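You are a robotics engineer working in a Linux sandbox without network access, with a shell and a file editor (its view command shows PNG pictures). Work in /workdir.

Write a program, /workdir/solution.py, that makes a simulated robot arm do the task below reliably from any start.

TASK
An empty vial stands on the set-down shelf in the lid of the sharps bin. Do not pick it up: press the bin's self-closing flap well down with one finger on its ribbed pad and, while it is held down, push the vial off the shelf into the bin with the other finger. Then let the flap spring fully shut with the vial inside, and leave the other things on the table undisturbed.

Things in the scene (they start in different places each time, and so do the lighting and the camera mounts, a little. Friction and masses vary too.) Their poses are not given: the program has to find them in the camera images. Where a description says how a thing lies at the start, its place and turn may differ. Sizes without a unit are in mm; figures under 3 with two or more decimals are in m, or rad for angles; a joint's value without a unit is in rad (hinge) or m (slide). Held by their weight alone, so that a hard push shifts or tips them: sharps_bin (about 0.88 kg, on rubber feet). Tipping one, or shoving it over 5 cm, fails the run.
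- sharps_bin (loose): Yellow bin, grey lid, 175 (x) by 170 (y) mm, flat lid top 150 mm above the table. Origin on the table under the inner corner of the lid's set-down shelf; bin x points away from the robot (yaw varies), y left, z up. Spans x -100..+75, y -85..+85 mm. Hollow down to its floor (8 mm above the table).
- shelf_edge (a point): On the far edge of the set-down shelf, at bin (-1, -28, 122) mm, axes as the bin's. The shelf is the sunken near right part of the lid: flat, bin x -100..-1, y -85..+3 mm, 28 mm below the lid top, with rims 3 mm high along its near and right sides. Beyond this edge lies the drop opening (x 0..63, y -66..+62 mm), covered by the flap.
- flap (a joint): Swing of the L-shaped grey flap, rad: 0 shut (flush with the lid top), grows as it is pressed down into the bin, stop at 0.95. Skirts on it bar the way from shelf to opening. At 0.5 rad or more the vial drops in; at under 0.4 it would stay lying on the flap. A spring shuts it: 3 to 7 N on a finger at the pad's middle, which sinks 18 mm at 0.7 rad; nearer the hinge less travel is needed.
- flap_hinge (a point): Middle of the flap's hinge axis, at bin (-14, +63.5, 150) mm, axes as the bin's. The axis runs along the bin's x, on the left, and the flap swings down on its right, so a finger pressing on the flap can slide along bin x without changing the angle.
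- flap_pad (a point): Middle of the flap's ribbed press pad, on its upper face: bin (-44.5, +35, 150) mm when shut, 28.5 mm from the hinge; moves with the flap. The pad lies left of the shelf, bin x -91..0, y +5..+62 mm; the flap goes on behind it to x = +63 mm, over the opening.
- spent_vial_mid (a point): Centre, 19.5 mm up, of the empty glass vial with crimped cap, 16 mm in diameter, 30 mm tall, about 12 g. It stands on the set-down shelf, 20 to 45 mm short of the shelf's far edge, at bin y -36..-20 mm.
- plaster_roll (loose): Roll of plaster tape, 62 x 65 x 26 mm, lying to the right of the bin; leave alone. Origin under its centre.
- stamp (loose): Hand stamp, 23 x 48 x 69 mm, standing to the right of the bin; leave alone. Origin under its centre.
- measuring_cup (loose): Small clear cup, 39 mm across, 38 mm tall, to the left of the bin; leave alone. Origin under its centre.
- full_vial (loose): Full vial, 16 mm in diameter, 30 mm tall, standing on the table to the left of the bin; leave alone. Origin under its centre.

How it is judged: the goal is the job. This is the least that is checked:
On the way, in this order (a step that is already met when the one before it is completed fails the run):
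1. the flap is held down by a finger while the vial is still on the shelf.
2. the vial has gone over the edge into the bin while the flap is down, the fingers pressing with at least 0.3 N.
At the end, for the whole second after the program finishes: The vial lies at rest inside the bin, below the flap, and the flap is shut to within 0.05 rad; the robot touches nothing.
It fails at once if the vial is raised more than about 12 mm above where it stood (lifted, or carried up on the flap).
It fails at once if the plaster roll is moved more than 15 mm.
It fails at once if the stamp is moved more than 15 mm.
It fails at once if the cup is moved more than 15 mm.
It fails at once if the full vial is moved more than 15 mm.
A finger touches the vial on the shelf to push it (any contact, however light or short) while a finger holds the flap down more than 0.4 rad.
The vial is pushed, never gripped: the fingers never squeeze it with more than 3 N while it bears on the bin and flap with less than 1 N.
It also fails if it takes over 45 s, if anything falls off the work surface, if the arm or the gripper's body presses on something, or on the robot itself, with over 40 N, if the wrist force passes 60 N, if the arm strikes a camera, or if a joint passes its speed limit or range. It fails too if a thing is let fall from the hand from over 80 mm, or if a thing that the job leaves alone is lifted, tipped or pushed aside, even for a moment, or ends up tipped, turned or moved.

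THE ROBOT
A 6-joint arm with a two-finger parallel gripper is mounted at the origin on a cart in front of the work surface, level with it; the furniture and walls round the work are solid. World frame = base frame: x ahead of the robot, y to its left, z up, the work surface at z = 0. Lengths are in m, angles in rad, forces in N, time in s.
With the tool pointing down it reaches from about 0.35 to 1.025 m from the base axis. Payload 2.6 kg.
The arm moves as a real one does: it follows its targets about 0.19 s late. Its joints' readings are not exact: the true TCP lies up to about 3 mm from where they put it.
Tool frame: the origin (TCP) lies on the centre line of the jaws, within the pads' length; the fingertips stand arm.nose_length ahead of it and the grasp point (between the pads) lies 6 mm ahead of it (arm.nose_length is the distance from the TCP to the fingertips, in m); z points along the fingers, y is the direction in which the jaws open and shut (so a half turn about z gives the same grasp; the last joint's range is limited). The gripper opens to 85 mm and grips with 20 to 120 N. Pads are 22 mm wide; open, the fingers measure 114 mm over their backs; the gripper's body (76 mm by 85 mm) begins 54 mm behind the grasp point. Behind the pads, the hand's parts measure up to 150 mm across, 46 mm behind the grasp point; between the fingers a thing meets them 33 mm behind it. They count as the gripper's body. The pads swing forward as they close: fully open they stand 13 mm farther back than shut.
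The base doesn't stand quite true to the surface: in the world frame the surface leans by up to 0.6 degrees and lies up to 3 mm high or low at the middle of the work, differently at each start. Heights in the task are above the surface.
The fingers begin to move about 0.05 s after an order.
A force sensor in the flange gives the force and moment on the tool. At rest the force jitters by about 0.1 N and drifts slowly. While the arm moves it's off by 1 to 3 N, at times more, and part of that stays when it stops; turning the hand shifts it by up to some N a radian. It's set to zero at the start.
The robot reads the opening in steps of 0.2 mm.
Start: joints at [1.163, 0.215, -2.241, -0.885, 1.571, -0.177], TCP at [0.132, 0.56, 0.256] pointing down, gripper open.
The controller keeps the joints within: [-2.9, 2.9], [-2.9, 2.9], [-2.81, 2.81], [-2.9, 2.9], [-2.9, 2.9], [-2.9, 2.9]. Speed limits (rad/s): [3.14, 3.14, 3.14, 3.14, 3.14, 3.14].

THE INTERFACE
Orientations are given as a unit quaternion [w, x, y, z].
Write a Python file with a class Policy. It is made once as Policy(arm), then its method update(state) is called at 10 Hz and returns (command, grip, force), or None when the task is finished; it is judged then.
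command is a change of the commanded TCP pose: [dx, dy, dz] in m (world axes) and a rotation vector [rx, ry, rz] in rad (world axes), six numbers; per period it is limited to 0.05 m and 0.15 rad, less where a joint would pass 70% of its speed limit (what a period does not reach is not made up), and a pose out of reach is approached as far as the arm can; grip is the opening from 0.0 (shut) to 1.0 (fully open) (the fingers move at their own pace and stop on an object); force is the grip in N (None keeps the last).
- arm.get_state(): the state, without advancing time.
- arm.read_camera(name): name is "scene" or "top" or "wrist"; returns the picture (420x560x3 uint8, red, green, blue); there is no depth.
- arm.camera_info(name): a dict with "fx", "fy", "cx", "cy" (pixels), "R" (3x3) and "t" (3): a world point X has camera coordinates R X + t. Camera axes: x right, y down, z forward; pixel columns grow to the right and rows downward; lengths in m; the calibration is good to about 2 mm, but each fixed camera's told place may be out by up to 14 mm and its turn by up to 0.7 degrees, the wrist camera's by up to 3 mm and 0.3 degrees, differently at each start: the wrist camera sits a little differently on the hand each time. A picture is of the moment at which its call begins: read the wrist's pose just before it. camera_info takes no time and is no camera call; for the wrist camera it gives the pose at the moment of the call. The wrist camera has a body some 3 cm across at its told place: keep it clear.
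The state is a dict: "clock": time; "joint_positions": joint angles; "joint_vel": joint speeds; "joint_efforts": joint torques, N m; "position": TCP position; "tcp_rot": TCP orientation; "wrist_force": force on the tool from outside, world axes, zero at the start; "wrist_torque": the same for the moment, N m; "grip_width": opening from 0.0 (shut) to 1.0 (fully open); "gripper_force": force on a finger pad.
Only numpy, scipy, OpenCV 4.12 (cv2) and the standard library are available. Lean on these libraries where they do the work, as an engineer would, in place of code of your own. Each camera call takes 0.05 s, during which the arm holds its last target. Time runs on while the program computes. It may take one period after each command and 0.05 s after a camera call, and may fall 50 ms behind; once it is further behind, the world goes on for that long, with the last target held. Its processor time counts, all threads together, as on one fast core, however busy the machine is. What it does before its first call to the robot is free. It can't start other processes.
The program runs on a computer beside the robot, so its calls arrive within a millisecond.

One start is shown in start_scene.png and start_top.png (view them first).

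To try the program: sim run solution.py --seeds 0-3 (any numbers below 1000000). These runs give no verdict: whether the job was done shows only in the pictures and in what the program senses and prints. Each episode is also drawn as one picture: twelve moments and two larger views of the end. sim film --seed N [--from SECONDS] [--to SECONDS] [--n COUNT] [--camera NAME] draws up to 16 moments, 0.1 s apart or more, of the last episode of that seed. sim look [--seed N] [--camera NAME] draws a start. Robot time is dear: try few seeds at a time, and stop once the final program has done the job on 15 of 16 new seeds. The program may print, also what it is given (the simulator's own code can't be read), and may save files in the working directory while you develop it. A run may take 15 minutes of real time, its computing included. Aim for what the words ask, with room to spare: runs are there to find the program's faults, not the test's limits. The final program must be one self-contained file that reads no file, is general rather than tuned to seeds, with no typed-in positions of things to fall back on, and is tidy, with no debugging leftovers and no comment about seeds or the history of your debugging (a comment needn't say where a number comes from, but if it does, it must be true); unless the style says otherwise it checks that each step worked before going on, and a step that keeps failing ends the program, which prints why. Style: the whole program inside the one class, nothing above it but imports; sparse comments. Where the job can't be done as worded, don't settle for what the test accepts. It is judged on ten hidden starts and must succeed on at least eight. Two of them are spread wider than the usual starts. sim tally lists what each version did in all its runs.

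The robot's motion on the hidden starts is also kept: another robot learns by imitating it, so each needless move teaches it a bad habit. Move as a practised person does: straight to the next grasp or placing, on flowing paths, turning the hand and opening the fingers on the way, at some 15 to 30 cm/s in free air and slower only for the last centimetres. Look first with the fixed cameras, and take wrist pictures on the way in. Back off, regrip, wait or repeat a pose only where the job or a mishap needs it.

View /workdir/start_scene.png

View /workdir/start_top.png

```bash
cd /workdir; ls -la; sim --help; sim run --help; sim look --help; sim film --help; nproc; python3 -V
```

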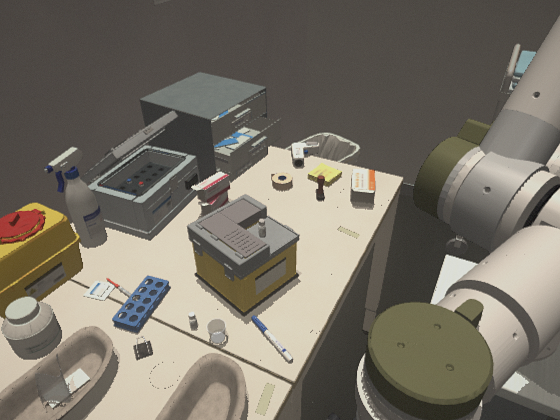

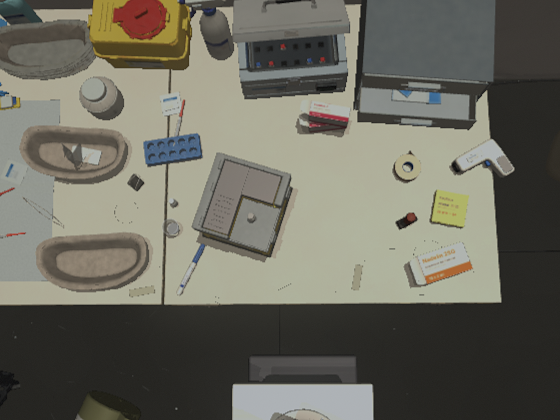

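```text
total 628
drwxr-xr-x  3 agent agent   4096 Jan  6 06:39 .
drwxr-xr-x 23 root  root    4096 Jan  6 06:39 ..
drwxr-xr-x  2 agent agent   4096 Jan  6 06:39 pics
-rw-r--r--  1 agent agent 363134 Jan  1  1970 start_scene.png
-rw-r--r--  1 agent agent 262772 Jan  1  1970 start_top.png
usage: sim [-h] {run,look,film,tally} ...

positional arguments:
  {run,look,film,tally}

options:
  -h, --help            show this help message and exit
usage: sim run [-h] [--seeds SEEDS] [--film] program

positional arguments:
  program

options:
  -h, --help     show this help message and exit
  --seeds SEEDS
  --film
usage: sim look [-h] [--seed SEED] [--camera CAMERA]

options:
  -h, --help       show this help message and exit
  --seed SEED
  --camera CAMERA
usage: sim film [-h] [--seed SEED] [--from START] [--to STOP] [--n N]
                [--camera CAMERA]

options:
  -h, --help       show this help message and exit
  --seed SEED
  --from START
  --to STOP
  --n N
  --camera CAMERA
4
Python 3.13.15
```

```bash
cd /workdir; ls pics; sim look --seed 1; sim look --seed 1 --camera wrist; sim look --seed 2 --camera top; ls -la . pics; sim tally
```

```bash
cd /workdir; python3 -c "
import cv2
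a=cv2.imread('start_top.png');b=cv2.imread('start_scene.png')
a=cv2.resize(a[140:270,180:310],None,fx=6,fy=6,interpolation=cv2.INTER_CUBIC)
b=cv2.resize(b[185:315,180:310],None,fx=6,fy=6,interpolation=cv2.INTER_CUBIC)
cv2.imwrite('z.png',cv2.hconcat([a,b]))"
```

View /workdir/z.png

```text
picture: /workdir/pics/look_1.png
picture: /workdir/pics/look_2.png
picture: /workdir/pics/look_3.png
.:
total 628
drwxr-xr-x  3 agent agent   4096 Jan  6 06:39 .
drwxr-xr-x 23 root  root    4096 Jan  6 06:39 ..
drwxr-xr-x  2 agent agent   4096 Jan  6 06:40 pics
-rw-r--r--  1 agent agent 363134 Jan  1  1970 start_scene.png
-rw-r--r--  1 agent agent 262772 Jan  1  1970 start_top.png

pics:
total 980
drwxr-xr-x 2 agent agent   4096 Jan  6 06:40 .
drwxr-xr-x 3 agent agent   4096 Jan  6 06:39 ..
-rw-r--r-- 1 agent agent 352537 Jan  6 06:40 look_1.png
-rw-r--r-- 1 agent agent 372335 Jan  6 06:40 look_2.png
-rw-r--r-- 1 agent agent 263352 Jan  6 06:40 look_3.png
no runs yet
```

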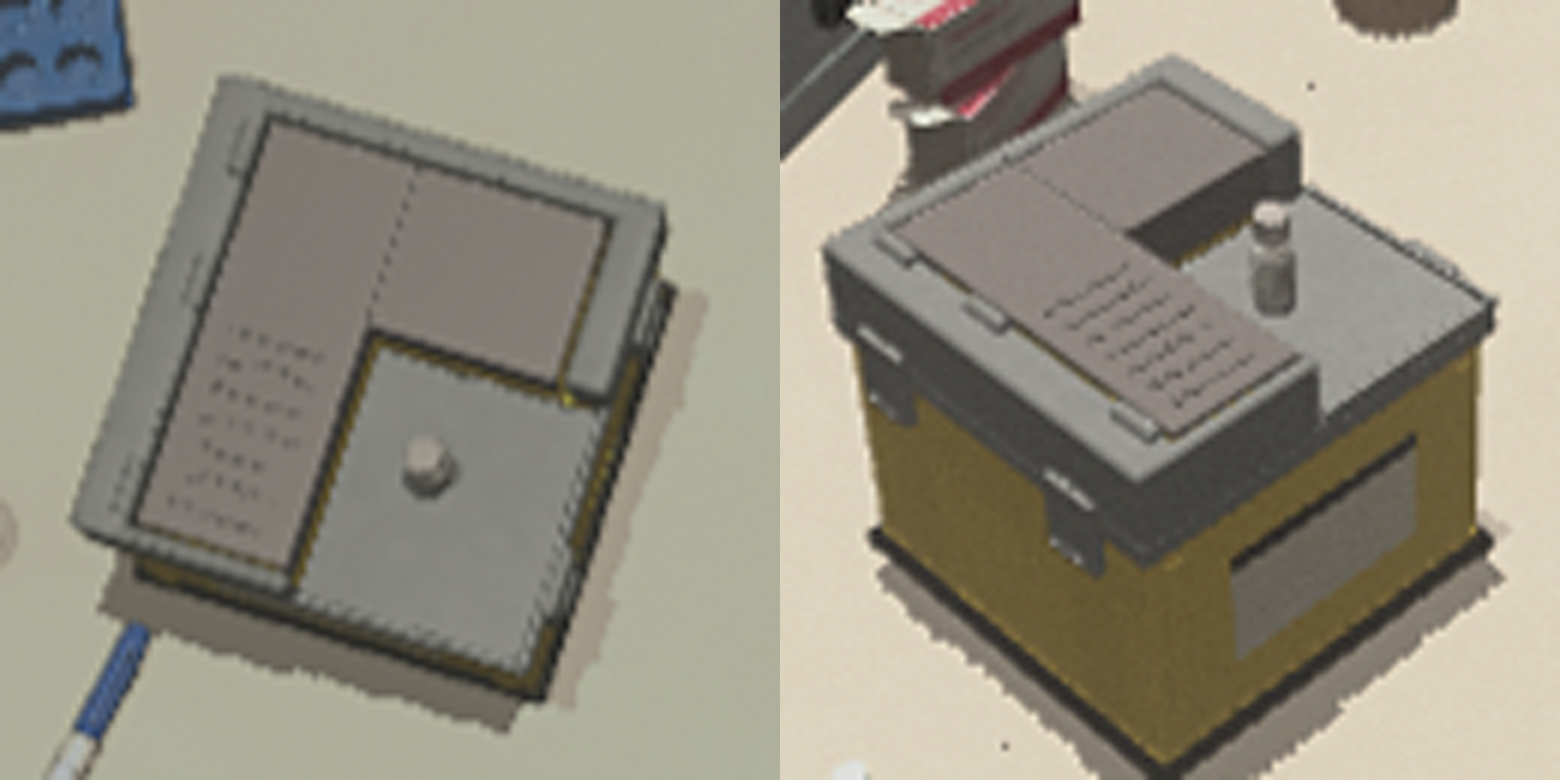

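View /workdir/pics/look_1.png

View /workdir/pics/look_2.png

View /workdir/pics/look_3.png

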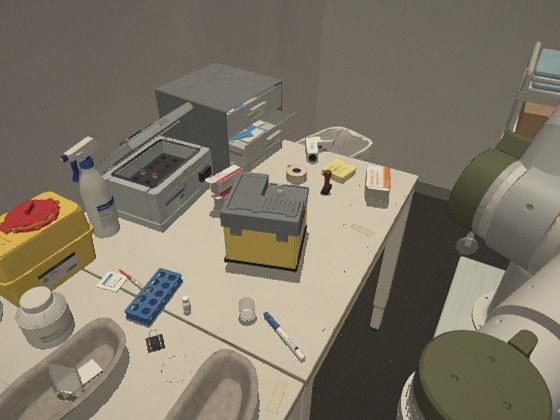

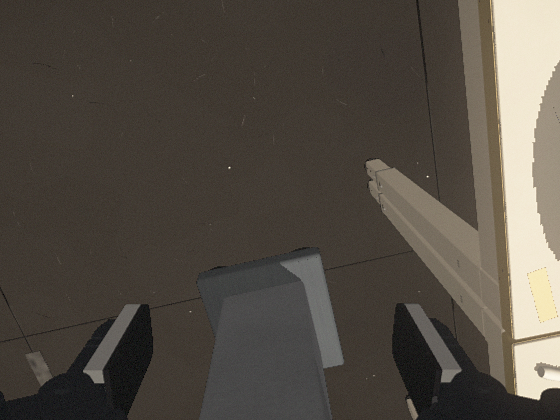

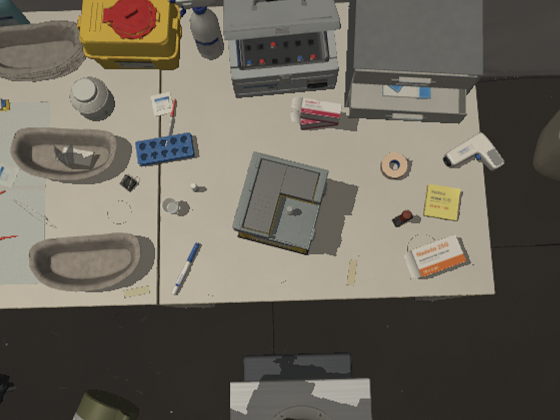

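```bash
cd /workdir; mkdir -p d; cat > probe0.py <<'E'
import numpy as np, cv2, pickle
class Policy:
    def __init__(s, arm):
        s.arm=arm
        np.set_printoptions(precision=4,suppress=True)
        print([a for a in dir(arm) if not a.startswith('_')], arm.nose_length)
        print(arm.get_state())
        D={'st':arm.get_state()}
        for n in ('scene','top','wrist'):
            print(n, arm.camera_info(n)); D[n]=(arm.camera_info(n),arm.read_camera(n))
        pickle.dump(D,open('d/p0.pkl','wb'))
    def update(s, st):
        return None
E
sim run probe0.py --seeds 0
```

```text
seed 0: ran (1.45 s)
  peaks (forces smoothed over 0.04 s; joint_speed as a share of its limit): {'wrist_N': 0.08, 'joint_speed': 0.0}
  printed:
    ['PlanningError', 'camera_info', 'get_state', 'nose_length', 'read_camera'] 0.025
    {'clock': 0.0, 'joint_positions': array([ 1.1625,  0.215 , -2.2467, -0.8806,  1.5708, -0.1776]), 'joint_vel': array([ 0.0017, -0.0009, -0.0046, -0.0005, -0.0031, -0.0002]), 'joint_efforts': array([ -0.2214, -56.8254,  21.7592,  -6.4994,   0.0024,   0.0043]), 'position': array([0.13  , 0.5562, 0.2526]), 'tcp_rot': array([ 0.0024,  0.7838,  0.621 , -0.0045]), 'wrist_force': array([0., 0., 0.]), 'wrist_torque': array([-0.0001, -0.0009,  0.0006]), 'gripper_force': 0.0, 'grip_width': 1.0006908665105385}
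    scene {'fx': 436.7044250211284, 'fy': 436.7044250211284, 'cx': 272.6522061834764, 'cy': 209.26323751483625, 'R': array([[-0.8936, -0.4484, -0.0213],
           [-0.2626,  0.5606, -0.7853],
           [ 0.3641, -0.6962, -0.6187]]), 't': array([0.4643, 0.2256, 0.8944])}
    top {'fx': 603.5763124575153, 'fy': 603.5763124575153, 'cx': 287.7420844117499, 'cy': 203.9417581840237, 'R': array([[-0.0031, -1.    , -0.0038],
           [-0.9818,  0.0038, -0.1897],
           [ 0.1897,  0.0031, -0.9818]]), 't': array([0.0297, 0.5729, 1.3229])}
    wrist {'fx': 421.65811509041043, 'fy': 421.65811509041043, 'cx': 272.69745925974814, 'cy': 217.6906286683827, 'R': array([[ 0.9734, -0.229 , -0.0024],
           [-0.2153, -0.9189,  0.3305],
           [-0.0779, -0.3212, -0.9438]]), 't': array([0.0034, 0.4964, 0.5654])}
1 run
```

```bash
cd /workdir; cat > a.py <<'E'
import pickle,numpy as np
from scipy.spatial.transform import Rotation as Ro
np.set_printoptions(precision=4,suppress=True)
D=pickle.load(open('d/p0.pkl','rb'))
st=D['st'];Rt=Ro.from_quat(st['tcp_rot'],scalar_first=True).as_matrix();print(Rt)
for n in('scene','top','wrist'):
    c=D[n][0];C=-c['R'].T@c['t'];print(n,C)
print(Rt.T@(C-st['position']),Rt.T@c['R'].T)
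c=D['top'][0];C=-c['R'].T@c['t']
for u,v in[(217,152),(291,174),(192,226),(280,255)]:
    d=c['R'].T@np.array([(u-c['cx'])/c['fx'],(v-c['cy'])/c['fy'],1]);print(C+d*(.15-C[2])/d[2])
import cv2
cv2.imwrite('z.png',cv2.hconcat([D[n][1][...,::-1] for n in('scene','top','wrist')]))
E
python3 a.py; python3 -c "import scipy;print(scipy.__version__)"
for s in 3 4 5 6 7 8 9 10 11 12 13 14; do sim look --seed $s --camera top; done
```

View /workdir/z.png

```text
[[ 0.2287  0.9735 -0.0041]
 [ 0.9735 -0.2287 -0.0094]
 [-0.0101 -0.0018 -0.9999]]
scene [0.1485 0.7044 0.7405]
top [0.3117 0.0234 1.4077]
wrist [0.1476 0.6386 0.3696]
[ 0.083  -0.0019 -0.1178] [[-0.0003 -0.9471 -0.321 ]
 [ 1.     -0.0001 -0.0006]
 [ 0.0005 -0.321   0.9471]]
[0.6695 0.1798 0.15  ]
[0.62   0.0202 0.15  ]
[0.508  0.2294 0.15  ]
[0.4461 0.0439 0.15  ]
1.16.1
picture: /workdir/pics/look_4.png
picture: /workdir/pics/look_5.png
picture: /workdir/pics/look_6.png
picture: /workdir/pics/look_7.png
picture: /workdir/pics/look_8.png
picture: /workdir/pics/look_9.png
picture: /workdir/pics/look_10.png
picture: /workdir/pics/look_11.png
picture: /workdir/pics/look_12.png
picture: /workdir/pics/look_13.png
picture: /workdir/pics/look_14.png
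picture: /workdir/pics/look_15.png
```

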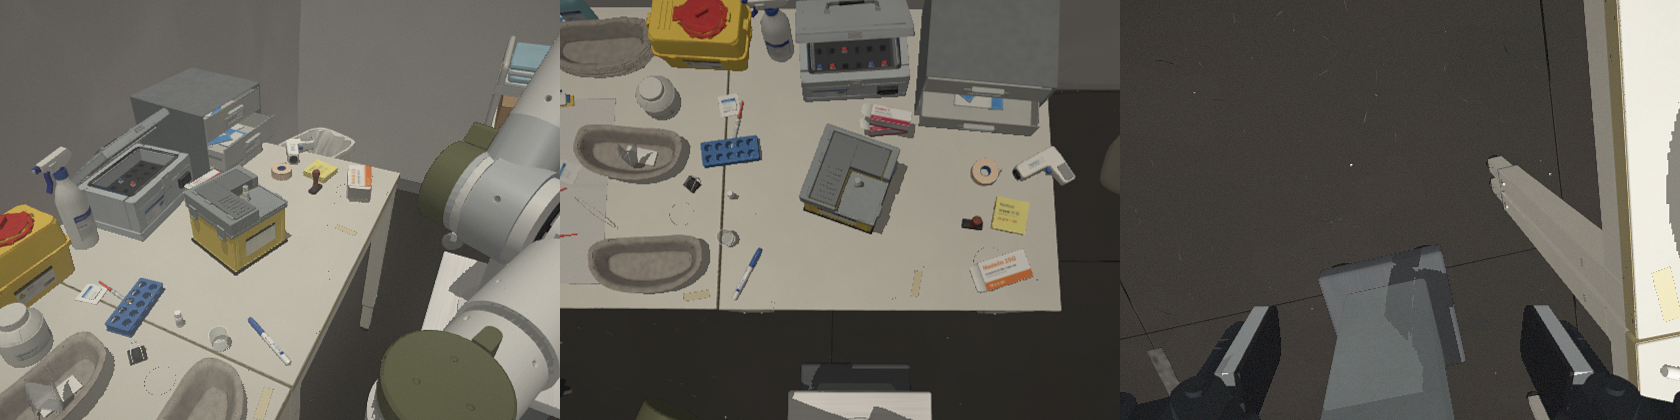

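```bash
cd /workdir; python3 -c "
import cv2
I=[cv2.resize(cv2.imread(f'pics/look_{i}.png')[90:300,160:400],None,fx=2,fy=2,interpolation=cv2.INTER_CUBIC) for i in range(4,16)]
cv2.imwrite('z.png',cv2.vconcat([cv2.hconcat(I[k:k+4]) for k in (0,4,8)]))"
```

View /workdir/z.png

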